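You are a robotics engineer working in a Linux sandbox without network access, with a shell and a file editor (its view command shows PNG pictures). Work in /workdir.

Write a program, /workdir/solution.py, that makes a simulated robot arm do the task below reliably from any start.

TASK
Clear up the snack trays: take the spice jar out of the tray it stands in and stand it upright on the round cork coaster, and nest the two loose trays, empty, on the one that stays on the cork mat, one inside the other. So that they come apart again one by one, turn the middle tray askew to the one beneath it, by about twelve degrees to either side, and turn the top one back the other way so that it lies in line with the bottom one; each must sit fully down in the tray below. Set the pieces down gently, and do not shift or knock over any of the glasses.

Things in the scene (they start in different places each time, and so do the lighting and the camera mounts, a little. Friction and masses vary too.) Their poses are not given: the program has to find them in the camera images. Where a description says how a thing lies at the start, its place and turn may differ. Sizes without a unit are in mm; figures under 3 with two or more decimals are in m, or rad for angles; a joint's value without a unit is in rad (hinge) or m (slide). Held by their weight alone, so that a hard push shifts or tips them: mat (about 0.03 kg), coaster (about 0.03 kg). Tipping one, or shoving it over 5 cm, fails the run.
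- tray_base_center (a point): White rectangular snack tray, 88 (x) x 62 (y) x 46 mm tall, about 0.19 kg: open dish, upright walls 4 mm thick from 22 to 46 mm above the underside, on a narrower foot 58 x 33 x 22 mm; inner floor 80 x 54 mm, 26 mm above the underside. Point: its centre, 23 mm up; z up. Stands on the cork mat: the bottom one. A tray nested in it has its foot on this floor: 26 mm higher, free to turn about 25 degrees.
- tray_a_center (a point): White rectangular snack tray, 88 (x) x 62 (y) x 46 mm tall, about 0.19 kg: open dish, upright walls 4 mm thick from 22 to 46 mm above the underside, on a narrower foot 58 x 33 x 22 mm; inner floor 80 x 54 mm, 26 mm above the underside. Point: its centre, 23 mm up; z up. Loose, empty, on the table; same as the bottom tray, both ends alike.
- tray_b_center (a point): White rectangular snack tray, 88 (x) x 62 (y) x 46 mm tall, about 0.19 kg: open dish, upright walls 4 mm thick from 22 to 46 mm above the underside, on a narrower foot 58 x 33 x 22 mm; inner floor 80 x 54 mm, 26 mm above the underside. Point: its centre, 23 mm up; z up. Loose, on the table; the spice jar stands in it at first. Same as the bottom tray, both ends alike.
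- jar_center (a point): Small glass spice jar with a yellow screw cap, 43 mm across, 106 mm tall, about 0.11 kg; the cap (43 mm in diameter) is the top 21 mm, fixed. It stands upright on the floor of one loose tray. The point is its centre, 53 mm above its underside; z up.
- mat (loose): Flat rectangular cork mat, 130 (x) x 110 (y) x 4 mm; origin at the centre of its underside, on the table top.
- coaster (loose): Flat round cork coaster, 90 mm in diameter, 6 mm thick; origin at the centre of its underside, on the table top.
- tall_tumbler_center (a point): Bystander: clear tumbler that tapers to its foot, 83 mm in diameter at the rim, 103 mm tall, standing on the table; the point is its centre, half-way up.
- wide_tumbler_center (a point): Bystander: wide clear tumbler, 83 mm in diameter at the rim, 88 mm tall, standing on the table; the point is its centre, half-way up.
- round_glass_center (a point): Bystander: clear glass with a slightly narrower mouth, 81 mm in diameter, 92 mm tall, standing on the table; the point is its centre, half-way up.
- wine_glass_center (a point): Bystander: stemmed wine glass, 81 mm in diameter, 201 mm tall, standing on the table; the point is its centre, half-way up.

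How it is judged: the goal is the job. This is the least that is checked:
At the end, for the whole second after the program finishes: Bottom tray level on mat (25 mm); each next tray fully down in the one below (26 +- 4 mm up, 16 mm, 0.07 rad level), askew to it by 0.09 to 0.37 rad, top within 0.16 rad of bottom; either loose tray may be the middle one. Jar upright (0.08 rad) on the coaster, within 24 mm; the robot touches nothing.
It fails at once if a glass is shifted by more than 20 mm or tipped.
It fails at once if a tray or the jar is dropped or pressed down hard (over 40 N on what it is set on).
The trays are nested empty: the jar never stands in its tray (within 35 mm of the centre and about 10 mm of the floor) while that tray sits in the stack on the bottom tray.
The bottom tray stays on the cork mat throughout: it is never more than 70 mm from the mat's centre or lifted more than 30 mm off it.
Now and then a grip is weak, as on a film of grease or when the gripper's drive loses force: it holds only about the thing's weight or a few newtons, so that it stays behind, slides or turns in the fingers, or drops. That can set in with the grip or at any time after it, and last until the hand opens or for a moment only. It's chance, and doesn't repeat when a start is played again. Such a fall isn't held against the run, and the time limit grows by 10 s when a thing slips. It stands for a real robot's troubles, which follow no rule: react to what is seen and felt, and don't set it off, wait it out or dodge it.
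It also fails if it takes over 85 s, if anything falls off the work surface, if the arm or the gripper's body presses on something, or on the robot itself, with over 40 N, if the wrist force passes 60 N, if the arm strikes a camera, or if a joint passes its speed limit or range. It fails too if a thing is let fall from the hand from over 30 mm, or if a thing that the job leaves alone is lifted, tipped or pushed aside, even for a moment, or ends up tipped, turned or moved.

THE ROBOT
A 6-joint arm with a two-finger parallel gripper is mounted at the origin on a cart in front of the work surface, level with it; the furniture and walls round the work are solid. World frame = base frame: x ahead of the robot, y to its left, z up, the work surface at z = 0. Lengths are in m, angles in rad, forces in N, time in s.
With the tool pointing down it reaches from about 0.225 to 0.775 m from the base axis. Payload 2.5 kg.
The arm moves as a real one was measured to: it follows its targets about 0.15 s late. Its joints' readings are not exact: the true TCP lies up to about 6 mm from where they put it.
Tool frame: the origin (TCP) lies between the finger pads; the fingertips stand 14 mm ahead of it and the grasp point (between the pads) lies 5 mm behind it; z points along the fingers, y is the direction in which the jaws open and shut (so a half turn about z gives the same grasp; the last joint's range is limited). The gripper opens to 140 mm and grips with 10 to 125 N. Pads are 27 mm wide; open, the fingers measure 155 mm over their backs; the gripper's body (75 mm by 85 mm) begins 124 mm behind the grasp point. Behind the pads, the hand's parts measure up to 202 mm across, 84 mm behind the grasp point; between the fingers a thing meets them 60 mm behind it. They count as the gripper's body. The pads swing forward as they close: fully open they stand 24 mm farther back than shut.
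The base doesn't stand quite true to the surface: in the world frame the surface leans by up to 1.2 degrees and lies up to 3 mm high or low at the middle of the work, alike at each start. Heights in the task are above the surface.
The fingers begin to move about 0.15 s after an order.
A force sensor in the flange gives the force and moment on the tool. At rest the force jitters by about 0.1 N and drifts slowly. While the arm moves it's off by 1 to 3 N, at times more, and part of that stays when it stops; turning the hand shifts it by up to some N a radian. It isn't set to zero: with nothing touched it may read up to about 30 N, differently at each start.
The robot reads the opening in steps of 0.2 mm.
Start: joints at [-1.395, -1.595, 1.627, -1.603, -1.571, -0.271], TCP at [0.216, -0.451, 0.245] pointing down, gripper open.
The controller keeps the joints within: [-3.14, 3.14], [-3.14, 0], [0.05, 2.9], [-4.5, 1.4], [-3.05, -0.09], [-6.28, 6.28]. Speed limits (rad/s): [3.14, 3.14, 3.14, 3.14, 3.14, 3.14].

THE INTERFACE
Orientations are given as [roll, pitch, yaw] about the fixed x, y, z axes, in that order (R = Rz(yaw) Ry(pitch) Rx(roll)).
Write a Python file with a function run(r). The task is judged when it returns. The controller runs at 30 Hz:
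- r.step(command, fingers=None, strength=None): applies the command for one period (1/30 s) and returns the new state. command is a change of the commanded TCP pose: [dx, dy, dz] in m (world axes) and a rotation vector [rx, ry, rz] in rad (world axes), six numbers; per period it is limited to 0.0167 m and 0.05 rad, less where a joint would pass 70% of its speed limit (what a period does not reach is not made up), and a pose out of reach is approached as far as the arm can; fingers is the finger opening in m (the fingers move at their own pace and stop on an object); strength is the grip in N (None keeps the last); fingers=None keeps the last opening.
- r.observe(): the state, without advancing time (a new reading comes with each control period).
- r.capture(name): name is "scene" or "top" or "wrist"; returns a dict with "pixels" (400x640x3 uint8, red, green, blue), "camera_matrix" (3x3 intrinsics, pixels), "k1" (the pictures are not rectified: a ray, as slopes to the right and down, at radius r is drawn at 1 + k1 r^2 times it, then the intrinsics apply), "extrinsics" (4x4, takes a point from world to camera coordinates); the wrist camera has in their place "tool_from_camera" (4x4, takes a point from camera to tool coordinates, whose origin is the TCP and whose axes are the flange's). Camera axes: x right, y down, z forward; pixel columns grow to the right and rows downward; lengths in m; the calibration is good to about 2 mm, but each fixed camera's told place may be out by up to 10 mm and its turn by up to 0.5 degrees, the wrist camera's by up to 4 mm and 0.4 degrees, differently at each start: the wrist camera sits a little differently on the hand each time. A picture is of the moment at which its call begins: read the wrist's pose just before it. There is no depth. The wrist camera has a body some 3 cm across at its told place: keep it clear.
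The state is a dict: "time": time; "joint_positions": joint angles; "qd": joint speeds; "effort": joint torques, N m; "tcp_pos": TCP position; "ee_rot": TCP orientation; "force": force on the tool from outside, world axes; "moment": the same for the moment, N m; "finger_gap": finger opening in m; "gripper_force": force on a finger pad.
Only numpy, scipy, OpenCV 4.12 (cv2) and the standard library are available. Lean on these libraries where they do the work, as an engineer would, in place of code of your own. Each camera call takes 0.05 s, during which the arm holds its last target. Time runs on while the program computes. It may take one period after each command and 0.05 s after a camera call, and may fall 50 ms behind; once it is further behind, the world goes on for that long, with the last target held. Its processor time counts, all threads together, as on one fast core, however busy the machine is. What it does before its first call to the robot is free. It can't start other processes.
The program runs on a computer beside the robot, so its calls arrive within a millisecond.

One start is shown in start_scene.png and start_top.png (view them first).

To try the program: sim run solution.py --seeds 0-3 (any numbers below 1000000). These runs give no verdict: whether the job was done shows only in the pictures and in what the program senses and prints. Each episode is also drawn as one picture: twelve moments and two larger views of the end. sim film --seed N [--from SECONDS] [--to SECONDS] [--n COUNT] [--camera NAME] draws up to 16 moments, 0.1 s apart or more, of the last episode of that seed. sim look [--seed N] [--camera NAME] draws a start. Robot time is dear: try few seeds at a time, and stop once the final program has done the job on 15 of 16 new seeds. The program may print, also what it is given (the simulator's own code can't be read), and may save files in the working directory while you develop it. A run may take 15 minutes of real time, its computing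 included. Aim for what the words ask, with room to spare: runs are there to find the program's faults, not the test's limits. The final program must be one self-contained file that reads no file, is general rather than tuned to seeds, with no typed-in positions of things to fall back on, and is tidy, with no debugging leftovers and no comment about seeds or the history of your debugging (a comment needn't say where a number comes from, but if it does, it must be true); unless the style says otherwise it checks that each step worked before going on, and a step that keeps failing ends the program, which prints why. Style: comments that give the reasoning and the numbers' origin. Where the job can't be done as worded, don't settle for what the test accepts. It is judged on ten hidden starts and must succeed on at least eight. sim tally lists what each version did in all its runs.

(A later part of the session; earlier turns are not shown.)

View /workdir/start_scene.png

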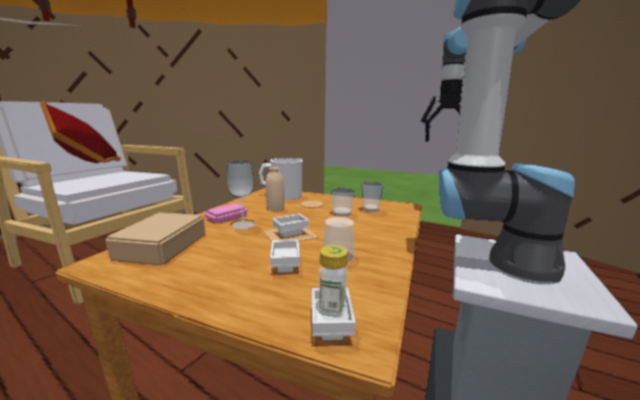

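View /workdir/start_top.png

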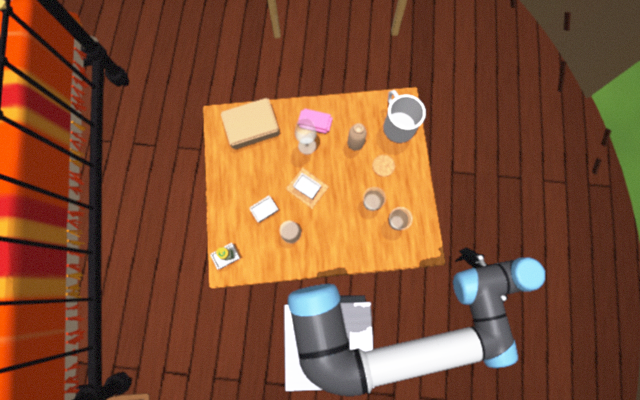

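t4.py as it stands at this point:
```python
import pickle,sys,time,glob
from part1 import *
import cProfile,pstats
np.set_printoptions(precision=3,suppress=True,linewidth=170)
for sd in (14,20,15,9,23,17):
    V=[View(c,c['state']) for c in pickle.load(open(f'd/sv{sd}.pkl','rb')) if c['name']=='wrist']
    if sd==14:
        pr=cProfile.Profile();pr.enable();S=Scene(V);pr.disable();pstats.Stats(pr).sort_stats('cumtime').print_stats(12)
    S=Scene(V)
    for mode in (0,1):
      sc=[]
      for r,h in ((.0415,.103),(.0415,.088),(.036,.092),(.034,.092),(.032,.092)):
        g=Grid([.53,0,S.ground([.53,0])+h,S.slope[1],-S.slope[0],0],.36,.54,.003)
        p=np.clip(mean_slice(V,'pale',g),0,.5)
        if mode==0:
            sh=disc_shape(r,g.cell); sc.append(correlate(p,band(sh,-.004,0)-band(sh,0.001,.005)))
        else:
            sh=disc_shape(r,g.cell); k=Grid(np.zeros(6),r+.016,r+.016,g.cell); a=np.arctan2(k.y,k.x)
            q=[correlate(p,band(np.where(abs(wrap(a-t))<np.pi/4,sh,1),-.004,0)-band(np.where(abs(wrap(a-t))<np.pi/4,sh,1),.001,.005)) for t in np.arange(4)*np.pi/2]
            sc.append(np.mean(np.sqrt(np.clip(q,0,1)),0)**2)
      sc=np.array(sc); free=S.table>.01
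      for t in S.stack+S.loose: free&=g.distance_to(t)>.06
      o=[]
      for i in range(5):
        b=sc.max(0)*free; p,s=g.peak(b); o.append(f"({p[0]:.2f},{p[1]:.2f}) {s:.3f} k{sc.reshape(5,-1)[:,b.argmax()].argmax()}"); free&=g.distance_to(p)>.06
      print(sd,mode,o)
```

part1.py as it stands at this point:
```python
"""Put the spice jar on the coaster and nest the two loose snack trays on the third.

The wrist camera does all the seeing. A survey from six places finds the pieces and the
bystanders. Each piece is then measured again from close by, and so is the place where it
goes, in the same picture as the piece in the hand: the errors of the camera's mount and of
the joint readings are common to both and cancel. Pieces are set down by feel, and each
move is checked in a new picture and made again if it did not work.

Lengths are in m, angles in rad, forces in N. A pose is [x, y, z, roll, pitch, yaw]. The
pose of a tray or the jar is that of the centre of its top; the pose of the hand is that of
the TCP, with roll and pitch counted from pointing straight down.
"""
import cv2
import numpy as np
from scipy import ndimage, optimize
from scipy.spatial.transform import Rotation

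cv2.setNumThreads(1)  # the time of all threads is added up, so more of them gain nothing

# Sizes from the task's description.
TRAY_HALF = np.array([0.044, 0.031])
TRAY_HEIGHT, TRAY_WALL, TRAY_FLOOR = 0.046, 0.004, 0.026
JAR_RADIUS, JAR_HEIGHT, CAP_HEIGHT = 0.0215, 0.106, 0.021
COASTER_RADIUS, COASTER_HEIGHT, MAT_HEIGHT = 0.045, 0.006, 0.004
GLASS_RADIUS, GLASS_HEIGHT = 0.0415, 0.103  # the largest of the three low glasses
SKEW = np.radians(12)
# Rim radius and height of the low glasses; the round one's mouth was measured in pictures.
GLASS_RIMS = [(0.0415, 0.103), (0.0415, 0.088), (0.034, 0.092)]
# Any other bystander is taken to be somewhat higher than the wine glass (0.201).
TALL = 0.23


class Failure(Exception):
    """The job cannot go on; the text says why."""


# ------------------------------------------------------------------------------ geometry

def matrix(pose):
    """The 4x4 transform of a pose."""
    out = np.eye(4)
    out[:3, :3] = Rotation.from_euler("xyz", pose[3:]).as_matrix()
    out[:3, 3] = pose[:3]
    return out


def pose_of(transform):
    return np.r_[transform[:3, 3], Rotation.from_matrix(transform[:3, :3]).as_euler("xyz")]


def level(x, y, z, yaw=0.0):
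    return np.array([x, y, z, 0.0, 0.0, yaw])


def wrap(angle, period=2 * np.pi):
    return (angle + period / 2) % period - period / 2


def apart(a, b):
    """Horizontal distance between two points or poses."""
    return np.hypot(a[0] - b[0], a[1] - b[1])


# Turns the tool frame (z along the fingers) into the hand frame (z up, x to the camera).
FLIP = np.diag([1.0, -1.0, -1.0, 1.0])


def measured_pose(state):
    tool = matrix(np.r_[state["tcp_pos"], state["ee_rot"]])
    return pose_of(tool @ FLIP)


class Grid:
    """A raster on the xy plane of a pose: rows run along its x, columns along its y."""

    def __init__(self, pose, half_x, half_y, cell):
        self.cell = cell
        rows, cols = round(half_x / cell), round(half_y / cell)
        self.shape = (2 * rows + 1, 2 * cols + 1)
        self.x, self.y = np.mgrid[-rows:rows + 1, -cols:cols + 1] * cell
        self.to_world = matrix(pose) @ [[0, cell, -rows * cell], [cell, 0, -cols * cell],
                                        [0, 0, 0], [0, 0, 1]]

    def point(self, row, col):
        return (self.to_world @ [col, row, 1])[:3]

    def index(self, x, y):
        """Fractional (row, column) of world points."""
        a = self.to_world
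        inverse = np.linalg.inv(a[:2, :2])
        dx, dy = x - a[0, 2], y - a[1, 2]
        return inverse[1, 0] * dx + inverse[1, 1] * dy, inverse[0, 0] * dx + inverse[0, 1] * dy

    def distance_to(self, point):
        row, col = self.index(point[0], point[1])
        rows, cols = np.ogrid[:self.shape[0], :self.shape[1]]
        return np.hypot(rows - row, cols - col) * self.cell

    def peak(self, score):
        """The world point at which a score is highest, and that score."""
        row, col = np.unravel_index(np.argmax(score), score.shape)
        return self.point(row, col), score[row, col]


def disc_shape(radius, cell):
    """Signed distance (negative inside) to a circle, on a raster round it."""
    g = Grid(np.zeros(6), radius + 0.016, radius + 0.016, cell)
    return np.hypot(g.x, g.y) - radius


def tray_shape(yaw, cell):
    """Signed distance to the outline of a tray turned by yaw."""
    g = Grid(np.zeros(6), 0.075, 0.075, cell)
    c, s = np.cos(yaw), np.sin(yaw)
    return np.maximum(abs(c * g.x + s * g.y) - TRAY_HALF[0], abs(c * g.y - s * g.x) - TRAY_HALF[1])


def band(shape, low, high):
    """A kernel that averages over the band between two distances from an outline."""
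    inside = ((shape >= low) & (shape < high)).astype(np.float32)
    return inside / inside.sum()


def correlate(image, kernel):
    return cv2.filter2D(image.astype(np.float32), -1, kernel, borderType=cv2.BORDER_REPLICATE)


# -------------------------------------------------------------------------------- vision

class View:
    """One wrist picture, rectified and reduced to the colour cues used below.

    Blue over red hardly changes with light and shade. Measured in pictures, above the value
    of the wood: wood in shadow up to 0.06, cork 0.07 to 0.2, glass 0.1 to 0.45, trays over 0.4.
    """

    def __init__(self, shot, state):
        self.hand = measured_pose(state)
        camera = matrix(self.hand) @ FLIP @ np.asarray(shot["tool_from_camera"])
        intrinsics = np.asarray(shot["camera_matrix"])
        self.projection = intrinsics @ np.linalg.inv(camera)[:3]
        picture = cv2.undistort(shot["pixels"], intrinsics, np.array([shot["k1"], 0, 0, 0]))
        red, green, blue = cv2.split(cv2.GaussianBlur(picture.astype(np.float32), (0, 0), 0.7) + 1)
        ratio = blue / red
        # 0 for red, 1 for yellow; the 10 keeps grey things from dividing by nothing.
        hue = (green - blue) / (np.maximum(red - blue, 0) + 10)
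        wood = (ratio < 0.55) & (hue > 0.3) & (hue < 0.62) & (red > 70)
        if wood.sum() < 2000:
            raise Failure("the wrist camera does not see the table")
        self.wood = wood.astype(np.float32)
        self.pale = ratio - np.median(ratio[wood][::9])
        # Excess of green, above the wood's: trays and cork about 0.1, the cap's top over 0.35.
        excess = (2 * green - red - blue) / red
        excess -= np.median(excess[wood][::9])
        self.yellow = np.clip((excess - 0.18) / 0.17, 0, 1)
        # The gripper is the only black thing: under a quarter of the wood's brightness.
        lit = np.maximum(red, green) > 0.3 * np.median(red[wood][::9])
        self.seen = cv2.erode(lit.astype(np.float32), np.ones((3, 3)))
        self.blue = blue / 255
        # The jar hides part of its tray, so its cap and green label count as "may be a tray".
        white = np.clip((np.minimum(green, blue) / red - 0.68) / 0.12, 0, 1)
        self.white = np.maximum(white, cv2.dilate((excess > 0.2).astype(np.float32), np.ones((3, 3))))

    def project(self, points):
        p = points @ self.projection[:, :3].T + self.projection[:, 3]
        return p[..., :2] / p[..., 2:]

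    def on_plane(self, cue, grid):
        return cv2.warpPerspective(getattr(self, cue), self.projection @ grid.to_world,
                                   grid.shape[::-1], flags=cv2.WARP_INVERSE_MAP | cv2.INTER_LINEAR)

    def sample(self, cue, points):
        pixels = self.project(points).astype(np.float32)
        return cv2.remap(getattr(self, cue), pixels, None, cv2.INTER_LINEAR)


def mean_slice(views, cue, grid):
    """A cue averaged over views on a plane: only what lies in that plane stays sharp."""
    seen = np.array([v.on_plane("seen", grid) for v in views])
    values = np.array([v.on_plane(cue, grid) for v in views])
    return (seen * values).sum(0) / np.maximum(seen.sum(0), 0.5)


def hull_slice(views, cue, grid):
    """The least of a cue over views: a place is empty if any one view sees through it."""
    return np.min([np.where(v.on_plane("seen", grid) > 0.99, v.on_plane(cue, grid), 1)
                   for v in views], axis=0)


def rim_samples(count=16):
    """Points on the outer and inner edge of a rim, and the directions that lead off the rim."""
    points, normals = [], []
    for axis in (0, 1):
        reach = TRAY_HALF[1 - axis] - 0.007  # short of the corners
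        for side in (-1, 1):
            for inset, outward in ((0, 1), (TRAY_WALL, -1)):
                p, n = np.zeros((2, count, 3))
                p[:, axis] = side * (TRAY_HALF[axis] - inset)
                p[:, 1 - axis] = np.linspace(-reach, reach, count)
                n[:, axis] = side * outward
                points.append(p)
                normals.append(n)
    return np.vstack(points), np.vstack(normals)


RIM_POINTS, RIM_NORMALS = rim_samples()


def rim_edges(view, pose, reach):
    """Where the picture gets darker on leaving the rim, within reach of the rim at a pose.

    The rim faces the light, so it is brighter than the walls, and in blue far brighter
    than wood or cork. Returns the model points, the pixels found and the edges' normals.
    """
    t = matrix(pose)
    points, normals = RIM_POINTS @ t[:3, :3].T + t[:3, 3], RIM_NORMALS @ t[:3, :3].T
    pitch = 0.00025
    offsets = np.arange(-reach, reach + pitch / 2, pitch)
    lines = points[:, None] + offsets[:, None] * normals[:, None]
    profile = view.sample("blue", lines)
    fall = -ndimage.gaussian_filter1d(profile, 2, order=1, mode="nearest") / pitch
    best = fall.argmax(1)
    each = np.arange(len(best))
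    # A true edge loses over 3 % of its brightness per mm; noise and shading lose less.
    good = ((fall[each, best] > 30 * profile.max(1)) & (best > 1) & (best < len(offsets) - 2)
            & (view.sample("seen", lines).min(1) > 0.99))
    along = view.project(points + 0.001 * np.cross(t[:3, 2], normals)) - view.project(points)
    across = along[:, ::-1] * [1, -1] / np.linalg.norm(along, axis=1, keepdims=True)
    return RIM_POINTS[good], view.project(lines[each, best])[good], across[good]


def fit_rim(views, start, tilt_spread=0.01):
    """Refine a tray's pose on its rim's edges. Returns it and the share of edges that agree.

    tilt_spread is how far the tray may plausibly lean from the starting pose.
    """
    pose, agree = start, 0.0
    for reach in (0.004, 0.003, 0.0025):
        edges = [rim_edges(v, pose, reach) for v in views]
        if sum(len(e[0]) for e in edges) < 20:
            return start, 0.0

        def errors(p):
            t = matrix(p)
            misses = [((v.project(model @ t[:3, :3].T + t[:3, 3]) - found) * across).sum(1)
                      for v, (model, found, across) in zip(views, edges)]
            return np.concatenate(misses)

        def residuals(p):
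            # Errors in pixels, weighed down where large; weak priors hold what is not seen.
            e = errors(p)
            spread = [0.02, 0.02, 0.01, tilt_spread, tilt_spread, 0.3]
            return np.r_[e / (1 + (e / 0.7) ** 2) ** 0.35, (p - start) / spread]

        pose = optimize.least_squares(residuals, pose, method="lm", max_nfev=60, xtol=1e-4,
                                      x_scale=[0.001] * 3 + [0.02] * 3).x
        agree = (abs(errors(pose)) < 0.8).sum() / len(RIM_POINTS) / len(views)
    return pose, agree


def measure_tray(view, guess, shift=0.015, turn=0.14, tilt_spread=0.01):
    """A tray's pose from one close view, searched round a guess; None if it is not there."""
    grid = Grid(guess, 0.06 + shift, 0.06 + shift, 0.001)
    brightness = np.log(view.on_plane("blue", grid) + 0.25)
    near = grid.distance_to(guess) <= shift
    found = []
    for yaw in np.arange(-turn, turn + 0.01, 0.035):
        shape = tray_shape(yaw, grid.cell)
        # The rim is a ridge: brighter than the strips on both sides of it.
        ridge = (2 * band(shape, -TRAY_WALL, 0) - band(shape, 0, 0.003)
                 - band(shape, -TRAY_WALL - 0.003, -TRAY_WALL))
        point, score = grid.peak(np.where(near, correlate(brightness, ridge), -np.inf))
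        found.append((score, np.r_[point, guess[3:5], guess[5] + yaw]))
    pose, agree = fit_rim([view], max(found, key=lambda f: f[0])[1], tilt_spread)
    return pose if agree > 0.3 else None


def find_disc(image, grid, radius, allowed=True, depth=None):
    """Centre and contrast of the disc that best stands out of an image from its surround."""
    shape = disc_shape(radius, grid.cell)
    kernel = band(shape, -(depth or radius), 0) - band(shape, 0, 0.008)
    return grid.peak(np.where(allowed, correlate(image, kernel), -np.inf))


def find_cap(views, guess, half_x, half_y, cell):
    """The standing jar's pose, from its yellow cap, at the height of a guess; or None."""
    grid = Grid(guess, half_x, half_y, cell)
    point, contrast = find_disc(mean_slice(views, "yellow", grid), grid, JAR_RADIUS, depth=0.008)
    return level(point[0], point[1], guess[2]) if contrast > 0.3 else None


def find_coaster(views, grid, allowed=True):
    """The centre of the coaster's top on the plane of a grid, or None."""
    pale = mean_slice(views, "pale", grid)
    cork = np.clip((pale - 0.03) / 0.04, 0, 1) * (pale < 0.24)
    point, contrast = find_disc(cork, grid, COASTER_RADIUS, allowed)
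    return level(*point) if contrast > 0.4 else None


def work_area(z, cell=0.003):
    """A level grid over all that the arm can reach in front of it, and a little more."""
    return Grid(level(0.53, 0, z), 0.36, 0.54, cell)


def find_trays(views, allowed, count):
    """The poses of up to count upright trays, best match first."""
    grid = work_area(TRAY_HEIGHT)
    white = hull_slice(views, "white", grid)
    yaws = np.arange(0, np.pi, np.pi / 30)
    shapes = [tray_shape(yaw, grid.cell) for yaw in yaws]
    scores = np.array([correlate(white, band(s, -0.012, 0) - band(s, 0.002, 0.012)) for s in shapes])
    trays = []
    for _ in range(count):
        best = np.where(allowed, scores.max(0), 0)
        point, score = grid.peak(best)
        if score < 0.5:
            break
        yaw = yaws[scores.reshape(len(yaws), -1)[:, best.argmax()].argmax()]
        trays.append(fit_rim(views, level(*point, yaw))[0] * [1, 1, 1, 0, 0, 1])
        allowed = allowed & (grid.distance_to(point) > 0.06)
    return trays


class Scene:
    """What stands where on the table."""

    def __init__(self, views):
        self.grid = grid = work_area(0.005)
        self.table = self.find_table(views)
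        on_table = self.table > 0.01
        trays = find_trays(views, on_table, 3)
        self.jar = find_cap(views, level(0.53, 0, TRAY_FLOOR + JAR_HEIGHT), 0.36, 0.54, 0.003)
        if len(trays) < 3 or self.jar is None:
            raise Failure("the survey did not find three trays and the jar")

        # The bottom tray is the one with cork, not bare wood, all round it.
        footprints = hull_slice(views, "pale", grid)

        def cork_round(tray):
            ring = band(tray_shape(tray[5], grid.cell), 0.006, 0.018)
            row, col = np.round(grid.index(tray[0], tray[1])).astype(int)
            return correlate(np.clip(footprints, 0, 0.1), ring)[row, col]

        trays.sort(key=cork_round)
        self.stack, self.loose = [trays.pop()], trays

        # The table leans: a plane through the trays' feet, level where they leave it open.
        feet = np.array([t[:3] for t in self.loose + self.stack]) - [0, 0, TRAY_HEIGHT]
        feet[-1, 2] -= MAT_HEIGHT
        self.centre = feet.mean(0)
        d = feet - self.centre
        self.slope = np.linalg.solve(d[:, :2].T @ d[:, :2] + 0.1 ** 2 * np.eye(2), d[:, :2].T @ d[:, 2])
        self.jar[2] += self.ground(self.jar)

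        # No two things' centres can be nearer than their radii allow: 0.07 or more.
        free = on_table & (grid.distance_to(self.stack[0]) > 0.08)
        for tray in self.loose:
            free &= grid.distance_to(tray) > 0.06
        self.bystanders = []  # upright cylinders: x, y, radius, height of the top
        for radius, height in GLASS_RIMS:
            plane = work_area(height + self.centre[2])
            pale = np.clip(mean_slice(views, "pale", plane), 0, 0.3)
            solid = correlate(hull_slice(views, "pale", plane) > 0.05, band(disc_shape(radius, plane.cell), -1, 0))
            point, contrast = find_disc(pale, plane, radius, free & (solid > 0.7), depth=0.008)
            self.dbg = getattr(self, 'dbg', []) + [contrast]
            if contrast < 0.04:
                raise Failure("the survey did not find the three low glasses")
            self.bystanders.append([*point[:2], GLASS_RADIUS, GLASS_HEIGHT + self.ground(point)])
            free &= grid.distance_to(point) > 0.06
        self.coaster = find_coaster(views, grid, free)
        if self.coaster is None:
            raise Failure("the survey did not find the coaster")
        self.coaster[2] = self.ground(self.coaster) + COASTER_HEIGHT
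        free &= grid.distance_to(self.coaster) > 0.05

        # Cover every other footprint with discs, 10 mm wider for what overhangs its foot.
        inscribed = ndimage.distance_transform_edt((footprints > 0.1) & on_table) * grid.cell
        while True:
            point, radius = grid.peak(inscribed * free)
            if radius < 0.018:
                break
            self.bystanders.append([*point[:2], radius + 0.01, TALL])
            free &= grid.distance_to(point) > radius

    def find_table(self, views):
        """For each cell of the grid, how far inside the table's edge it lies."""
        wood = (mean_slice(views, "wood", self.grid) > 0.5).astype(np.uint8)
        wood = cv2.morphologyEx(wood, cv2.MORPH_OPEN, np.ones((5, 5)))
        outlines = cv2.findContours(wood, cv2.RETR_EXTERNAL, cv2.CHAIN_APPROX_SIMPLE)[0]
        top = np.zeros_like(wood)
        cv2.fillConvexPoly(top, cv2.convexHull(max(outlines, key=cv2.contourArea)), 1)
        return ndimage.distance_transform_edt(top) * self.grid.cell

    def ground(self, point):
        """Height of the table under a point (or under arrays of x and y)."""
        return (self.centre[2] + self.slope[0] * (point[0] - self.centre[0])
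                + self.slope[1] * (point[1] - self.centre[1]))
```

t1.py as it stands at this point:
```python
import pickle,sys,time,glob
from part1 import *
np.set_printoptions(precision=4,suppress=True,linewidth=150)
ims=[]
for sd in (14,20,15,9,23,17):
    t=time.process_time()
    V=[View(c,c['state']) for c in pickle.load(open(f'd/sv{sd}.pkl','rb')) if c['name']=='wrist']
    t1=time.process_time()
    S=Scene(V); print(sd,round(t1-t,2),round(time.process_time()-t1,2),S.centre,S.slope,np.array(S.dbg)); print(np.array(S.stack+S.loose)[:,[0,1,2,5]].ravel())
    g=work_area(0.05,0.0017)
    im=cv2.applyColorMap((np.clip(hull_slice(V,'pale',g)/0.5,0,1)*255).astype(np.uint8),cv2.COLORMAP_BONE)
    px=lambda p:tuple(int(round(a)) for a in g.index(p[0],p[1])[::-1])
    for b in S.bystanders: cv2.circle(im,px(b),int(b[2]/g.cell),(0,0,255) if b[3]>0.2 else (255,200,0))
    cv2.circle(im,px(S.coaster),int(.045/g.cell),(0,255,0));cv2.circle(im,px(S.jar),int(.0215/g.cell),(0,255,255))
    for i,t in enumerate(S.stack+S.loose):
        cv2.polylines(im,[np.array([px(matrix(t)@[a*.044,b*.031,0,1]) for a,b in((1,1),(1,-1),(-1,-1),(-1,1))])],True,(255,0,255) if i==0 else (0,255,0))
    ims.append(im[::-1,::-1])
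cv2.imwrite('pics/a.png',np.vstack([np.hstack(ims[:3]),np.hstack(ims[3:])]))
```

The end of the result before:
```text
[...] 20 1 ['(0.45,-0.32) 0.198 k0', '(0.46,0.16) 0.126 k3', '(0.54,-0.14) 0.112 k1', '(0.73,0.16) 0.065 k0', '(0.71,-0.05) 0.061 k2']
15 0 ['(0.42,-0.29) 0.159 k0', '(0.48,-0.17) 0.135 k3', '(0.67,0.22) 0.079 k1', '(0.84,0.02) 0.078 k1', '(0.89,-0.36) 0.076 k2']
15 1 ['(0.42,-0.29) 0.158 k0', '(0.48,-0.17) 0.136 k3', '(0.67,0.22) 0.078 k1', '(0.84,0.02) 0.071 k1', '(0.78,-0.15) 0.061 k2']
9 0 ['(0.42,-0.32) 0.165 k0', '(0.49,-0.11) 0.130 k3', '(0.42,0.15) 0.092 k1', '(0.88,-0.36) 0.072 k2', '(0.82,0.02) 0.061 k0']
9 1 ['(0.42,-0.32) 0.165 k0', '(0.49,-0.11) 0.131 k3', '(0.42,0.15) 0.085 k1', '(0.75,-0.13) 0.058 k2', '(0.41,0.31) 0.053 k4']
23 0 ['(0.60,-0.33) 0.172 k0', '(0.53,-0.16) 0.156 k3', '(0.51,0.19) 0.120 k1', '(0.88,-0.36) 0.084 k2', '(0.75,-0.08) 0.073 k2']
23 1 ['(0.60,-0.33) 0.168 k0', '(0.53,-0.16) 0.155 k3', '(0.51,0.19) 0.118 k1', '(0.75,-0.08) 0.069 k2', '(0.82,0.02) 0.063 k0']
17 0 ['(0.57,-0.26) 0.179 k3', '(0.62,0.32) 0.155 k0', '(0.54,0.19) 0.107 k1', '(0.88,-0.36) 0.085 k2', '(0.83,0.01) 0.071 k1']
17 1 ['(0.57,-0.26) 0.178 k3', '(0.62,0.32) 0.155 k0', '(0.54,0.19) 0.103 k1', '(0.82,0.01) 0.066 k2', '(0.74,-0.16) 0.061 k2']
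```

```bash
cd /workdir; cat > t4.py <<'E'
import pickle,sys,time,glob
from part1 import *
import part1
from scipy import signal
np.set_printoptions(precision=3,suppress=True,linewidth=170)
a=np.random.rand(241,361).astype(np.float32);k=band(tray_shape(.3,.003),-.012,0)
for n,f in (('f2d',lambda:correlate(a,k)),('fft',lambda:signal.fftconvolve(a,k,'same')),('mt',lambda:cv2.matchTemplate(np.pad(a,25),k,cv2.TM_CCORR))):
    f();t=time.process_time();[f() for i in range(10)];print(n,(time.process_time()-t)/10)
part1.correlate=correlate=lambda a,k:signal.fftconvolve(a.astype(np.float32),k,'same')
ims=[]
for sd in (14,20,15,9,23,17):
    V=[View(c,c['state']) for c in pickle.load(open(f'd/sv{sd}.pkl','rb')) if c['name']=='wrist']
    S=Scene(V)
    for v in V:
        v.ridge=np.clip(cv2.morphologyEx(v.pale,cv2.MORPH_TOPHAT,np.ones((5,5)))/.04,0,1)
        v.sil=np.clip((v.pale-.04)/.08,0,1)
        gx,gy=cv2.Sobel(v.pale,-1,1,0)/8,cv2.Sobel(v.pale,-1,0,1)/8
        v.edge=np.clip(np.hypot(gx,gy)/.03,0,1)
    for mode in ('ridge','sil','edge'):
      sc=[]
      for r,h in ((.0415,.103),(.0415,.088),(.034,.092)):
        g=Grid([.53,0,S.ground([.53,0])+h,S.slope[1],-S.slope[0],0],.36,.54,.002)
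        p=mean_slice(V,mode,g);sh=disc_shape(r,g.cell)
        if h==.088: ims.append(p[::-1,::-1])
        sc.append(correlate(p,{'ridge':band(sh,-.003,0)-band(sh,0.002,.006),'sil':band(sh,-.004,0)-band(sh,0.001,.005),'edge':band(sh,-.002,0.002)-band(sh,0.004,.008)}[mode]))
      sc=np.array(sc); free=cv2.resize(S.table,g.shape[::-1])>.03
      for t in S.stack+S.loose: free&=g.distance_to(t)>.06
      o=[]
      for i in range(5):
        b=sc.max(0)*free; p,s=g.peak(b); o.append(f"({p[0]:.2f},{p[1]:.2f}) {s:.3f} k{sc.reshape(3,-1)[:,b.argmax()].argmax()}"); free&=g.distance_to(p)>.06
      print(sd,mode,o)
cv2.imwrite('pics/a.png',(np.vstack([np.hstack(ims[i:i+3]) for i in (0,6,9)])*255).astype(np.uint8))
E
python3 t4.py
```

```text
f2d 0.029504960000000004
fft 0.002733676000000007
mt 0.0023922644999999853
14 ridge ['(0.39,0.31) 0.479 k1', '(0.50,-0.17) 0.216 k1', '(0.42,-0.37) 0.096 k1', '(0.89,-0.35) 0.088 k2', '(0.55,-0.30) 0.078 k2']
14 sil ['(0.40,0.30) 0.576 k0', '(0.51,-0.17) 0.526 k1', '(0.46,0.17) 0.443 k2', '(0.86,0.37) 0.308 k2', '(0.86,-0.26) 0.245 k2']
14 edge ['(0.40,0.30) 0.553 k0', '(0.46,0.17) 0.490 k2', '(0.50,-0.17) 0.424 k0', '(0.55,-0.29) 0.255 k1', '(0.85,0.14) 0.218 k0']
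20 ridge ['(0.45,-0.32) 0.432 k0', '(0.55,-0.14) 0.143 k1', '(0.50,-0.36) 0.086 k2', '(0.88,-0.38) 0.080 k0', '(0.46,0.16) 0.079 k2']
20 sil ['(0.45,-0.32) 0.733 k0', '(0.55,-0.14) 0.453 k1', '(0.46,0.16) 0.376 k2', '(0.86,0.37) 0.303 k2', '(0.72,-0.05) 0.236 k0']
20 edge ['(0.45,-0.32) 0.703 k0', '(0.46,0.16) 0.365 k2', '(0.55,-0.15) 0.342 k1', '(0.86,0.38) 0.186 k2', '(0.67,0.16) 0.177 k2']
15 ridge ['(0.42,-0.29) 0.543 k0', '(0.67,0.23) 0.407 k1', '(0.47,-0.33) 0.094 k2', '(0.81,0.00) 0.085 k2', '(0.34,-0.28) 0.081 k1']
15 sil ['(0.42,-0.29) 0.755 k0', '(0.67,0.23) 0.585 k1', '(0.48,-0.17) 0.548 k2', '(0.86,0.37) 0.259 k2', '(0.86,-0.27) 0.259 k2']
15 edge ['(0.42,-0.29) 0.629 k0', '(0.48,-0.17) 0.584 k2', '(0.67,0.23) 0.455 k1', '(0.67,0.02) 0.202 k2', '(0.49,0.30) 0.193 k1']
9 ridge ['(0.42,-0.32) 0.614 k0', '(0.42,0.15) 0.209 k1', '(0.88,-0.36) 0.094 k2', '(0.81,0.00) 0.090 k2', '(0.48,-0.28) 0.089 k0']
9 sil ['(0.42,-0.32) 0.743 k0', '(0.42,0.15) 0.560 k1', '(0.50,-0.11) 0.413 k2', '(0.86,0.37) 0.267 k2', '(0.85,-0.39) 0.255 k0']
9 edge ['(0.42,-0.32) 0.631 k0', '(0.50,-0.11) 0.532 k2', '(0.42,0.15) 0.477 k1', '(0.47,-0.21) 0.208 k1', '(0.85,0.10) 0.192 k0']
23 ridge ['(0.60,-0.33) 0.683 k0', '(0.51,0.19) 0.230 k1', '(0.54,0.34) 0.122 k2', '(0.88,-0.35) 0.097 k2', '(0.88,-0.27) 0.095 k0']
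23 sil ['(0.51,0.19) 0.622 k1', '(0.60,-0.33) 0.581 k0', '(0.53,-0.16) 0.411 k2', '(0.86,0.37) 0.307 k2', '(0.74,-0.08) 0.241 k0']
23 edge ['(0.51,0.19) 0.507 k1', '(0.60,-0.33) 0.481 k0', '(0.53,-0.16) 0.469 k2', '(0.85,0.15) 0.232 k0', '(0.82,0.02) 0.188 k0']
17 ridge ['(0.62,0.32) 0.837 k0', '(0.54,0.19) 0.485 k1', '(0.39,-0.27) 0.228 k2', '(0.88,-0.36) 0.140 k2', '(0.81,-0.00) 0.107 k2']
17 sil ['(0.54,0.19) 0.605 k1', '(0.62,0.32) 0.556 k0', '(0.58,-0.26) 0.501 k2', '(0.86,0.37) 0.271 k2', '(0.86,-0.27) 0.247 k2']
17 edge ['(0.58,-0.26) 0.568 k2', '(0.54,0.19) 0.471 k1', '(0.62,0.32) 0.452 k0', '(0.41,-0.25) 0.212 k1', '(0.70,0.02) 0.172 k2']
```

```bash
cd /workdir; python3 - <<'E'
s=open('part1.py').read()
s=s.replace("""    return cv2.filter2D(image.astype(np.float32), -1, kernel, borderType=cv2.BORDER_REPLICATE)""",
"""    padded = np.pad(image.astype(np.float32), len(kernel) // 2, mode="edge")
    return cv2.matchTemplate(padded, kernel, cv2.TM_CCORR)""")
s=s.replace("""        # Excess of green""","""        self.thing = np.clip((self.pale - 0.04) / 0.08, 0, 1)
        slope = cv2.magnitude(cv2.Sobel(ratio, -1, 1, 0), cv2.Sobel(ratio, -1, 0, 1)) / 8
        self.outline = np.clip(slope / 0.03, 0, 1)
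        # Excess of green""")
s=s.replace("""        self.pale = ratio - np.median""","""        self.pale = ratio - np.median""")
a=s.index("        self.bystanders = []  # upright"); b=s.index("        self.coaster = find_coaster")
s=s[:a]+'''        self.bystanders = []  # upright cylinders: x, y, radius, height of the top
        rims = np.max([self.rim_score(views, *rim) for rim in GLASS_RIMS], axis=0)
        for _ in GLASS_RIMS:
            point, score = grid.peak(rims * free)
            # Glasses scored over 0.37 in trials, other things under 0.24. A glass that is
            # missed here counts as tall below, which errs on the safe side.
            print("glass", point.round(3), round(float(score), 2))
            if score > 0.29:
                self.bystanders.append([*point[:2], GLASS_RADIUS, GLASS_HEIGHT + self.ground(point)])
                free &= grid.distance_to(point) > 0.06
'''+s[b:]
s=s.replace('''    def ground(self, point):''','''    def rim_score(self, views, radius, height):
        """For each cell, how well the views agree on a round rim of this size above it."""
        plane = work_area(height + self.ground(self.grid.middle), lean=self.slope)
        shape = disc_shape(radius, plane.cell)
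        step = band(shape, -0.004, 0) - band(shape, 0.001, 0.005)
        line = band(shape, -0.002, 0.002) - band(shape, 0.004, 0.008)
        return (correlate(mean_slice(views, "thing", plane), step)
                + correlate(mean_slice(views, "outline", plane), line)) / 2

    def obstacles(self, moving=None):
        """Everything that stands on the table as cylinders, but for the piece being moved."""
        pieces = [(t, np.hypot(*TRAY_HALF)) for t in self.loose + self.stack] + [(self.jar, JAR_RADIUS)]
        return np.array(self.bystanders + [[p[0], p[1], radius, p[2]] for p, radius in pieces
                                           if p is not moving])

    def inside_edge(self, x, y):
        """How far points lie inside the table's edge."""
        return ndimage.map_coordinates(self.table, self.grid.index(x, y), order=1)

    def ground(self, point):''')
s=s.replace('''def work_area(z, cell=0.003):
    """A level grid over all that the arm can reach in front of it, and a little more."""
    return Grid(level(0.53, 0, z), 0.36, 0.54, cell)''','''def work_area(z, cell=0.003, lean=(0, 0)):
    """A grid over all that the arm can reach in front of it, and a little more."""
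    return Grid([0.53, 0, z, lean[1], -lean[0], 0], 0.36, 0.54, cell)''')
s=s.replace("        self.cell = cell\n","        self.middle, self.cell = np.array(pose[:3]), cell\n")
s=s.replace('''def find_cap(views, guess, half_x, half_y, cell):
    """The standing jar's pose, from its yellow cap, at the height of a guess; or None."""
    grid = Grid(guess, half_x, half_y, cell)
''','''def find_cap(views, grid):
    """The pose of the standing jar whose yellow top lies in the plane of a grid, or None."""
''').replace("level(point[0], point[1], guess[2]) if contrast > 0.3","level(*point) if contrast > 0.3")
s=s.replace("find_cap(views, level(0.53, 0, TRAY_FLOOR + JAR_HEIGHT), 0.36, 0.54, 0.003)","find_cap(views, work_area(TRAY_FLOOR + JAR_HEIGHT))")
open('part1.py','w').write(s)
E
cat > part2.py <<'E'


# -------------------------------------------------------------------------------- motion

PERIOD = 1 / 30
TURN_RATE = 1.2  # rad/s: with the base's own turn, still under 70 % of the last joint's limit
CAMERA_AHEAD = 0.078  # the wrist camera's offset along the hand's x, from its calibration


class Mishap(Exception):
    """A move went wrong in a way that a fresh look and another try may mend."""


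def tip_reach(gap):
    """How far the fingertips stand ahead of the TCP.

    14 mm when shut and 24 mm less when fully open, which fits a swing on 100 mm links.
    """
    return 0.014 - 0.1 * (1 - np.sqrt(1 - (gap / 0.2 - 0.05) ** 2))


def hand_boxes(gap):
    """Boxes round the hand: centre x, half length x, half width y, underside above the TCP."""
    tip = -tip_reach(gap)
    # The knuckles stand 31 mm out from the pads (202 mm across at an opening of 140).
    wide = max(gap / 2 + 0.032, 0.066)
    return [[0, 0.014, gap / 2 + 0.018, tip], [0, 0.02, wide, tip + 0.03],
            [0, 0.045, 0.066, 0.11], [CAMERA_AHEAD, 0.03, 0.03, 0.18]]


def side_gaps(poses, boxes, obstacles):
    """Horizontal gaps between boxes on a hand and cylinders, by [pose..., box, obstacle]."""
    x, y, yaw = (np.asarray(poses)[..., i, None, None] for i in (0, 1, 5))
    dx, dy = obstacles[:, 0] - x, obstacles[:, 1] - y
    centre, half_x, half_y = (np.array(boxes)[:, i, None] for i in range(3))
    along = abs(np.cos(yaw) * dx + np.sin(yaw) * dy - centre) - half_x
    across = abs(np.cos(yaw) * dy - np.sin(yaw) * dx) - half_y
    return np.hypot(np.maximum(along, 0), np.maximum(across, 0)) - obstacles[:, 2]


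def safe_height(poses, boxes, obstacles, margin=0.02):
    """The lowest TCP height that is 18 mm above all that comes within a margin sideways."""
    over = obstacles[:, 3] + 0.018 - np.array(boxes)[:, 3, None]
    return np.where(side_gaps(poses, boxes, obstacles) < margin, over, 0).max((-2, -1))


def clearance(pose, boxes, obstacles):
    """The least sideways gap between the hand at a pose and all that reaches up to it."""
    beside = obstacles[:, 3] > pose[2] + np.array(boxes)[:, 3, None]
    return np.where(beside, side_gaps(pose, boxes, obstacles), np.inf).min()


class Arm:
    """Smooth motion on top of the controller, which takes changes of its commanded pose."""

    def __init__(self, robot):
        self.robot = robot
        self.state = robot.observe()
        self.pose = measured_pose(self.state)  # as commanded; the yaw is never wrapped
        self.opening = self.state["finger_gap"]
        self.strength = None
        self.holding = None  # the gap at which the fingers stopped on a piece

    def step(self, pose):
        turn = Rotation.from_euler("xyz", pose[3:]) * Rotation.from_euler("xyz", self.pose[3:]).inv()
        self.state = self.robot.step(np.r_[pose[:3] - self.pose[:3], turn.as_rotvec()],
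                                     fingers=self.opening, strength=self.strength)
        self.pose = np.array(pose)
        if self.holding is not None and self.state["finger_gap"] < self.holding - 0.008:
            self.holding = None
            raise Mishap("it slipped out of the fingers")

    def wait(self, seconds):
        for _ in range(round(seconds / PERIOD)):
            self.step(self.pose)

    def settle(self):
        """Wait until the arm has caught up, and adopt any change that it could not make."""
        for _ in range(25):
            self.step(self.pose)
            if np.abs(self.state["qd"]).max() < 0.015:
                break
        actual = measured_pose(self.state)
        actual[5] = self.pose[5] + wrap(actual[5] - self.pose[5])
        if np.abs(actual - self.pose)[:3].max() > 0.002 or np.abs(actual - self.pose)[3:].max() > 0.01:
            self.pose = actual

    def move(self, waypoints, speed, ease=0.3, bump=20.0):
        """Run through poses, easing in and out; back off if the force changes by over bump."""
        path = np.vstack([self.pose, waypoints])
        steps = np.diff(path, axis=0)
        times = np.r_[0, np.cumsum(np.maximum(np.linalg.norm(steps[:, :3], axis=1) / speed,
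                                              np.linalg.norm(steps[:, 3:], axis=1) / TURN_RATE) + 1e-6)]
        width = max(round(ease / PERIOD), 1)
        clock = np.arange(-width, times[-1] / PERIOD + width + 1) * PERIOD
        track = np.column_stack([np.convolve(np.interp(clock, times, column), np.ones(width) / width, "valid")
                                 for column in path.T])[2:]
        rest = np.array(self.state["force"])
        for i, pose in enumerate(track):
            self.step(pose)
            if np.linalg.norm(self.state["force"] - rest) > bump:
                # The arm runs five periods behind: that far back it had not yet touched.
                for earlier in track[max(i - 10, 0):i][::-1]:
                    self.step(earlier)
                raise Mishap("the hand bumped into something")

    def rise(self, z, speed=0.2):
        """Go straight up to a height, unless already above it."""
        if z > self.pose[2]:
            self.move(np.r_[self.pose[:2], z, self.pose[3:]], speed)

    def feel_down(self, lowest):
        """Go down slowly until the load rests on something; False if it has not by lowest."""
        rest = []
        for _ in range(4):
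            self.step(self.pose)
            rest.append(self.state["force"][2])
        while self.pose[2] > lowest:
            self.step(self.pose - level(0, 0, 0.015 * PERIOD))
            if self.state["force"][2] - np.mean(rest) > 3.0:
                # Take back the lead that the command has over the arm.
                self.step(np.r_[self.pose[:2], self.state["tcp_pos"][2], self.pose[3:]])
                return True
        self.wait(0.2)
        return False

    def grip(self, width, strength):
        """Close on a piece of a known width."""
        self.opening, self.strength = 0.0, strength
        self.wait(0.25)  # the fingers start 0.15 s late
        for _ in range(25):
            before = self.state["finger_gap"]
            self.wait(0.1)
            if abs(before - self.state["finger_gap"]) < 0.0003:
                break
        if abs(self.state["finger_gap"] - width) > 0.005:
            gap = self.state["finger_gap"]
            self.release(width + 0.02)
            raise Mishap(f"the fingers stopped at {gap * 1000:.0f} mm, not at {width * 1000:.0f}")
        self.holding = self.state["finger_gap"]

    def release(self, opening):
        self.opening, self.holding = opening, None
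        for _ in range(40):
            self.step(self.pose)
            if abs(self.state["finger_gap"] - opening) < 0.002:
                break

    def look(self):
        self.state = self.robot.observe()
        return View(self.robot.capture("wrist"), self.state)


# ---------------------------------------------------------------------------------- task

# Hand positions for the survey: a zigzag over the reach in front of the robot, so that each
# thing is seen from several sides, high enough to pass 0.15 m over the wine glass.
SURVEY = [(0.36, -0.30), (0.54, -0.18), (0.38, -0.02), (0.54, 0.12), (0.38, 0.26), (0.52, 0.38)]
SURVEY_HEIGHT = 0.38
SPARE = 0.022  # extra opening round a piece: 11 mm a side, against errors of up to about 5
# A nested tray's rim is 26 mm above the one below; fingertips 19 mm down its wall clear that by 7.
TRAY_GRIP_DEPTH = 0.019
JAR_GRIP_DEPTH = 0.05  # pads on both cap and glass, the cap well short of the palm
STRENGTH = 40.0
TRIES = 4


class Job:
    def __init__(self, robot):
        self.arm = Arm(robot)
        shots = []
        for x, y in SURVEY:
            self.arm.move(level(x, y, SURVEY_HEIGHT, -np.pi / 2), 0.42, ease=0.25)
            self.arm.wait(0.23)
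            shots.append((self.arm.robot.capture("wrist"), self.arm.state))
        self.scene = Scene([View(*shot) for shot in shots])

    # ---- getting about

    def travel(self, goal, boxes, obstacles, least, speed):
        """Go to a pose, round things rather than over them, and no higher than need be."""
        start = self.arm.pose
        u = np.linspace(0, 1, 40)[:, None]
        length = apart(start, goal)
        sideways = np.array([start[1] - goal[1], goal[0] - start[0], 0, 0, 0, 0])
        # Candidates: cubic curves bowed to either side in their first and second half.
        bows = np.linspace(-0.8, 0.8, 11) if length > 0.12 else [0.0]
        paths = np.array([start + u * (goal - start) + 3 * u * (1 - u) * (a * (1 - u) + b * u) * sideways
                          for a in bows for b in bows])
        x, y = paths[..., 0], paths[..., 1]
        base = self.scene.ground((x, y)) + least
        floor = np.maximum(safe_height(paths, boxes, obstacles), base)
        run = np.c_[np.zeros(len(paths)), np.cumsum(np.hypot(np.diff(x), np.diff(y)), axis=1)]
        # Full height is reached 15 mm before it is needed, as the arm rounds off corners.
        away = np.maximum(abs(run[:, :, None] - run[:, None, :]) - 0.015, 0)
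        paths[..., 2] = (floor[:, None, :] - 1.5 * away).max(2)
        # Never dip below the goal, and never below the start unless the route ends lower.
        reach = np.hypot(x, y)
        cost = (run[:, -1] + 8 * (paths[..., 2] - base).mean(1)
                + 20 * np.maximum(0.07 - self.scene.inside_edge(x, y), 0).mean(1)
                + 100 * (np.maximum(0.3 - reach, 0) + np.maximum(reach - 0.74, 0)).mean(1))
        path = paths[cost.argmin()]
        # There is no point in going down just to come up again within a short way.
        s = run[cost.argmin()]
        path[:, 2] = np.maximum.reduce([path[:, 2], start[2] - s, goal[2] - (s[-1] - s)])
        self.arm.rise(path[0, 2] - 0.005)
        self.arm.move(np.vstack([path, goal]), speed)

    def nearest_yaw(self, yaw):
        """The same direction with the least turn that keeps the last joint well in range."""
        yaw = self.arm.pose[5] + wrap(yaw - self.arm.pose[5])
        return wrap(yaw) if abs(yaw) > 4.5 else yaw

    def cost(self, pose, gap, obstacles):
        """How poor a hand pose is: lack of room counts most, up to 30 mm; then the turn to it."""
        room = clearance(pose, hand_boxes(gap), obstacles)
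        return 100 * max(0.03 - room, 0) + 0.15 * abs(pose[5] - self.arm.pose[5])

    def hover(self, point, yaw, gap, moving):
        """Take the empty hand above a place, clear of the low glasses, and look down."""
        boxes, obstacles = hand_boxes(gap), self.scene.obstacles(moving)
        pose = level(point[0], point[1], max(point[2] + 0.04, self.scene.ground(point) + 0.135), yaw)
        pose[2] = max(pose[2], safe_height(pose, boxes, obstacles, margin=0.008))
        self.arm.opening = gap
        self.travel(pose, boxes, self.scene.obstacles(), 0.135, 0.38)
        self.arm.settle()
        return self.arm.look()

    def viewpoint(self, place, boxes, obstacles):
        """A pose next to the placing pose from which the load does not hide its target."""
        options = []
        for side in (0, -0.05, 0.05):
            pose = pose_of(matrix(place) @ matrix(level(-0.095, side, 0.04)))
            pose[3:] = place[3:]
            pose[2] = max(pose[2], safe_height(pose, boxes, obstacles))
            off_table = max(0.05 - self.scene.inside_edge(pose[:1], pose[1:2])[0], 0)
            out_of_reach = max(np.hypot(*pose[:2]) - 0.75, 0.28 - np.hypot(*pose[:2]), 0)
            options.append((10 * (pose[2] - place[2]) + 2 * abs(side) + 20 * off_table + 100 * out_of_reach, pose))
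        return min(options, key=lambda o: o[0])

    # ---- the steps of a move

    def take(self, piece, grasp, width):
        """Come down on a measured piece from just above it, and grip it."""
        above = np.r_[grasp[:2], max(piece[2] + 0.03, self.arm.pose[2] - 0.01), grasp[3:]]
        self.arm.move(above, 0.15, ease=0.2)
        self.arm.move(grasp, 0.14, bump=12.0)
        self.arm.wait(0.07)
        self.arm.grip(width, STRENGTH)

    def set_down(self, pose, doubt, gap):
        """Lower the load to where it should rest, the last of the way by feel, and let go."""
        self.arm.move(pose + level(0, 0, doubt), 0.1, bump=10.0)
        self.arm.wait(0.2)
        self.arm.holding = None
        touched = self.arm.feel_down(pose[2] - doubt)
        print("  set down", touched, round((self.arm.pose[2] - pose[2]) * 1000, 1))
        self.arm.release(gap)

    # ---- the jar

    def jar_in_hand(self, view, reference):
        """How far the jar has slid down in the fingers since its cap was at reference."""
        grid = Grid(pose_of(matrix(view.hand) @ matrix(reference)), 0.05, 0.04, 0.001)
        cap = find_cap([view], grid)
        if cap is None:
            raise Mishap("its cap is not to be seen in the hand")
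        return pose_of(np.linalg.inv(matrix(view.hand)) @ matrix(cap))

    def move_jar(self):
        arm, scene = self.arm, self.scene
        gap = 2 * JAR_RADIUS + SPARE + 0.01
        drop = JAR_GRIP_DEPTH - tip_reach(2 * JAR_RADIUS)  # from the cap's top to the TCP
        obstacles = scene.obstacles(scene.jar)
        turns = [arm.pose[5] + t for t in np.arange(-12, 12) * np.pi / 12]
        yaw = min((self.nearest_yaw(t) for t in turns),
                  key=lambda t: self.cost(level(*scene.jar[:2], scene.jar[2] - drop, t), gap, obstacles))
        view = self.hover(scene.jar, yaw, gap, scene.jar)
        jar = find_cap([view], Grid(scene.jar, 0.05, 0.05, 0.001))
        if jar is None:
            raise Mishap("it is not where it was")
        print("  jar", jar.round(4), (jar - scene.jar).round(4))
        scene.jar[:] = jar
        grasp = level(jar[0], jar[1], jar[2] - drop, yaw)
        self.take(jar, grasp, 2 * JAR_RADIUS)
        held = self.jar_in_hand(arm.look(), level(0, 0, drop))
        arm.rise(grasp[2] + 0.02, 0.1)
        arm.wait(0.13)
        now = self.jar_in_hand(arm.look(), level(0, 0, drop))
        print("  held", held.round(4), now.round(4))
        if apart(now, held) > 0.002:
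            self.set_down(grasp + level(0, 0, 0.008), 0.009, gap)
            raise Mishap("it slid in the fingers")

        boxes = hand_boxes(2 * JAR_RADIUS) + [[0, JAR_RADIUS, JAR_RADIUS, drop - JAR_HEIGHT]]
        places = [scene.coaster + level(0, 0, JAR_HEIGHT - drop, self.nearest_yaw(t + yaw - turns[12])) for t in turns]
        place = min(places, key=lambda p: self.cost(p, gap, obstacles))
        least = JAR_HEIGHT - drop + 0.025
        self.travel(place + level(0, 0, 0.02), boxes, obstacles, least, 0.25)
        now = self.jar_in_hand(arm.look(), level(0, 0, drop))
        print("  held", now.round(4))
        slid = apart(now, held) / 0.43
        self.set_down(place + level(0, 0, min(slid, 0.01)), 0.01, gap)
        scene.jar[:] = level(place[0], place[1], arm.pose[2] + drop)
        arm.rise(scene.jar[2] + 0.04)
        arm.settle()
        view = arm.look()
        jar = find_cap([view], Grid(scene.jar, 0.05, 0.05, 0.001))
        coaster = find_coaster([view], Grid(scene.coaster, 0.08, 0.08, 0.002))
        print("  jar placed", jar, coaster)
        if jar is None or apart(jar, scene.coaster) > 0.015:
            raise Mishap("it does not stand on the coaster")

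    # ---- the trays

    def tray_in_hand(self, view, expected):
        """The held tray's pose in the hand's frame."""
        hand = matrix(view.hand)
        tray = measure_tray(view, pose_of(hand @ matrix(expected)), shift=0.01, turn=0.035, tilt_spread=0.1)
        if tray is None:
            return None
        return pose_of(np.linalg.inv(hand) @ matrix(tray))

    def nest_yaws(self):
        """The turns that the next tray may be given: askew for the middle one, in line on top."""
        skews = (SKEW, -SKEW) if len(self.scene.stack) == 1 else (0.0,)
        return [self.scene.stack[0][5] + skew + half for skew in skews for half in (0, np.pi)]

    def move_tray(self, tray):
        arm, scene = self.arm, self.scene
        obstacles = scene.obstacles(tray)
        below = scene.stack[-1]
        beside_stack = obstacles[np.hypot(*(obstacles[:, :2] - below[:2]).T) > 0.03]

        def hand_at(pose, yaw, quarter):
            width = 2 * TRAY_HALF[1 - quarter % 2]
            return level(pose[0], pose[1], pose[2] - TRAY_GRIP_DEPTH + tip_reach(width),
                         self.nearest_yaw(yaw + quarter * np.pi / 2))

        def placing(quarter):
            width = 2 * TRAY_HALF[1 - quarter % 2]
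            boxes = hand_boxes(width) + [[0, TRAY_HALF[quarter % 2], width / 2,
                                          TRAY_GRIP_DEPTH - tip_reach(width) - TRAY_HEIGHT]]
            options = []
            for yaw in self.nest_yaws():
                place = hand_at(below + level(0, 0, TRAY_FLOOR), yaw, quarter)
                view_cost, view_pose = self.viewpoint(place, boxes, obstacles)
                options.append((self.cost(place, width + SPARE, beside_stack) + view_cost, yaw, view_pose, boxes))
            return min(options, key=lambda o: o[0])

        def total(quarter):
            width = 2 * TRAY_HALF[1 - quarter % 2]
            return (self.cost(hand_at(tray, tray[5], quarter), width + SPARE, obstacles)
                    + placing(quarter)[0] + 0.3 * (quarter % 2))

        quarter = min(range(4), key=total)
        width = 2 * TRAY_HALF[1 - quarter % 2]
        gap = width + SPARE
        grasp = hand_at(tray, tray[5], quarter)
        print("  quarter", quarter, "room", round(clearance(grasp, hand_boxes(gap), obstacles), 3))
        seen = measure_tray(self.hover(tray, grasp[5], gap, tray), tray)
        if seen is None:
            raise Mishap("it is not where it was")
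        print("  tray", seen.round(4), (seen - tray).round(4))
        tray[:] = seen
        grasp = hand_at(tray, tray[5], quarter)
        self.take(tray, grasp, width)
        expected = level(0, 0, tray[2] - grasp[2], -quarter * np.pi / 2)
        arm.rise(grasp[2] + 0.012, 0.1)
        arm.wait(0.13)
        held = self.tray_in_hand(arm.look(), expected)
        print("  held", held if held is None else (held - expected).round(4))
        if held is None or expected[2] - held[2] > 0.005 or abs(held[3:5]).max() > 0.1:
            self.set_down(grasp + level(0, 0, 0.005), 0.006, gap)
            raise Mishap("it slid in the fingers")

        _, yaw, view_pose, boxes = placing(quarter)
        self.travel(view_pose, boxes, obstacles, 0.025 - boxes[-1][3], 0.25)
        arm.settle()
        view = arm.look()
        now = self.tray_in_hand(view, held)
        target = measure_tray(view, below)
        print("  held", now if now is None else (now - expected).round(4), "target", target if target is None else (target - below).round(4))
        if now is None or target is None:
            raise Failure("lost sight")
        yaw += target[5] - below[5] if len(scene.stack) == 1 else 0
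        below[:] = target
        now[3:5] *= abs(now[3:5]) > 0.05
        goal = level(below[0], below[1], below[2] + TRAY_FLOOR, yaw)
        place = pose_of(matrix(goal) @ np.linalg.inv(matrix(now)))
        place[5] = self.nearest_yaw(place[5])
        self.travel(place + level(0, 0, 0.038), boxes, obstacles, 0, 0.2)
        self.set_down(place, 0.006, gap)
        tray[:] = goal
        arm.rise(goal[2] + 0.04)
        arm.settle()
        seen = measure_tray(arm.look(), goal, tilt_spread=0.1)
        print("  placed", seen if seen is None else (seen - goal).round(4))
        if seen is None or abs(seen[2] - goal[2]) > 0.005:
            raise Failure("not nested")
        tray[:] = seen * [1, 1, 1, 0, 0, 1]
        scene.loose = [t for t in scene.loose if t is not tray]
        scene.stack.append(tray)

    def run(self):
        self.move_jar()
        while self.scene.loose:
            self.move_tray(min(self.scene.loose, key=lambda t: apart(t, self.arm.pose)))


def run(r):
    try:
        Job(r).run()
        print("Done")
    except (Failure, Mishap) as why:
        print(f"Stopped: {why}")
E
cat > wrap.py <<'E'


_run = run
def run(r):
    import pickle, traceback, builtins, os
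    np.set_printoptions(precision=4, suppress=True, linewidth=170)
    log, caps = [], []
    class R:
        def observe(s): return r.observe()
        def step(s, c, fingers=None, strength=None):
            st = r.step(c, fingers=fingers, strength=strength); log.append((np.array(c), fingers, st)); return st
        def capture(s, n):
            st = r.observe(); c = r.capture(n); caps.append(dict(c, state=st, name=n)); return c
    globals()['print'] = lambda *a: builtins.print('%.1f' % r.observe()['time'], *a)
    try: _run(R())
    except Exception: builtins.print(traceback.format_exc())
    name = 'd/run_%d.pkl' % (caps[0]['pixels'].sum() % 1000000)
    pickle.dump((caps, log), open(name, 'wb')); builtins.print('SAVED', name)
E
cat > go.sh <<'E'
#!/bin/bash
# usage: go.sh seeds  (dev build with recording)
cat ${SRC:-part1.py part2.py} wrap.py > dev.py
sim run dev.py --seeds $1 > last.txt 2>&1
awk '/^seed [0-9]+:/{s=$2; sub(":","",s)} /SAVED/{print "mv",$2,"d/r" s ".pkl"}' last.txt | sh
grep -v SAVED last.txt
E
chmod +x go.sh; sed -i 's/,np.array(S.dbg)//' t1.py; python3 t1.py && ./go.sh 1
```

```text
glass [0.395 0.303 0.005] 0.56
glass [ 0.506 -0.171  0.005] 0.47
glass [0.458 0.168 0.005] 0.43
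14 0.22 0.49 [ 0.5712  0.0143 -0.0003] [-0.0096 -0.0071]
[ 0.6529  0.0962  0.0474  0.2567  0.3982 -0.3056  0.05    0.4662  0.6624  0.2524  0.0437  2.1847]
glass [ 0.446 -0.324  0.005] 0.73
glass [ 0.548 -0.144  0.005] 0.41
glass [0.461 0.156 0.005] 0.35
20 0.44 0.38 [ 0.5243 -0.0352  0.0016] [ 0.0097 -0.017 ]
[ 0.4634 -0.0351  0.05    0.4124  0.5428  0.247   0.0432  0.3728  0.5668 -0.3175  0.0536  0.1764]
glass [ 0.419 -0.291  0.005] 0.71
glass [ 0.485 -0.174  0.005] 0.53
glass [0.668 0.228 0.005] 0.47
15 0.18 0.66 [0.5195 0.0788 0.0005] [ 0.0064 -0.023 ]
[ 0.5174  0.1474  0.0475  2.863   0.3638  0.2889  0.0411  2.8706  0.6774 -0.2     0.0547  0.363 ]
glass [ 0.419 -0.324  0.005] 0.69
glass [0.419 0.15  0.005] 0.53
glass [ 0.497 -0.108  0.005] 0.45
9 0.09 0.38 [ 0.4771  0.2613 -0.0065] [ 0.004 -0.014]
[0.4884 0.0495 0.0469 0.7514 0.4116 0.3734 0.0372 1.644  0.5313 0.361  0.0383 0.0873]
glass [0.506 0.195 0.005] 0.58
glass [ 0.602 -0.333  0.005] 0.53
glass [ 0.533 -0.159  0.005] 0.45
23 0.09 0.39 [ 0.5509 -0.0442  0.0026] [-0.007  -0.0102]
[ 0.5974  0.0228  0.0507  2.4259  0.3858 -0.3735  0.0536  2.1995  0.6694  0.2181  0.0456  0.275 ]
glass [ 0.578 -0.258  0.005] 0.5
glass [0.617 0.321 0.005] 0.5
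glass [0.539 0.186 0.005] 0.5
17 0.13 0.4 [ 0.4524 -0.0705  0.0021] [ 0.0014 -0.0197]
[ 0.4678 -0.1404  0.0524  2.6457  0.4029  0.3013  0.0408  0.2269  0.4864 -0.3725  0.055   2.9347]
seed 1: ran (41.9 s, 0.88 s of it while the program computed)
  peaks (forces smoothed over 0.04 s; joint_speed as a share of its limit): {'wrist_N': 24.1, 'joint_speed': 0.46}
  printed:
    7.2 glass [ 0.389 -0.327  0.005] 0.63
    7.2 glass [ 0.53  -0.168  0.005] 0.47
    7.2 glass [0.626 0.144 0.005] 0.43
    9.9   jar [ 0.471  -0.27    0.1369  0.      0.      0.    ] [-0.002 -0.003  0.     0.     0.     0.   ]
    12.3   held [-0.      0.003   0.0374  0.0003  0.0002  2.0944] [0.     0.003  0.0374 0.     0.     2.0944]
    16.1   held [ 0.002   0.003   0.0374  0.0001 -0.0003  2.0943]
    17.8   set down True -2.8
    19.1   jar placed [0.489 0.374 0.106 0.    0.    0.   ] [ 0.49    0.373  -0.0019  0.      0.      0.    ]
    19.1   quarter 3 room 0.048
    20.9   tray [ 0.5357  0.2158  0.0449 -0.0022 -0.0004  0.8434] [-0.0038 -0.0022  0.0029 -0.0022 -0.0004  0.0036]
    23.2   held [-0.0005  0.0027 -0.0005 -0.0285 -0.0065  6.2851]
    25.2   held [-0.0004  0.0027 -0.0004 -0.0243 -0.0043  6.2878] target [-0.0033  0.0008  0.0042 -0.0004 -0.0002  0.0019]
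    27.5   set down True 0.1
    28.7   placed [-0.0001  0.0004  0.0003 -0.0338 -0.0048 -0.002 ]
    28.7   quarter 1 room 0.034
    31.0   tray [ 0.4775 -0.2753  0.0544  0.0034  0.0016  2.5653] [-0.0021 -0.003   0.0026  0.0034  0.0016  0.0085]
    33.3   held [0.0004 0.0027 0.     0.0246 0.0213 0.0036]
    37.0   held [ 0.0003  0.0026 -0.0004  0.0176  0.028   0.0022] target [ 0.0017  0.0016  0.0003 -0.0012 -0.0006  0.0023]
    39.4   set down True 0.1
    40.5   placed [ 0.0006  0.001  -0.0001  0.0359  0.0002  0.0018]
    40.5 Done
seed 1 drawn, picture: /workdir/pics/film_8_1.png
1 run
```

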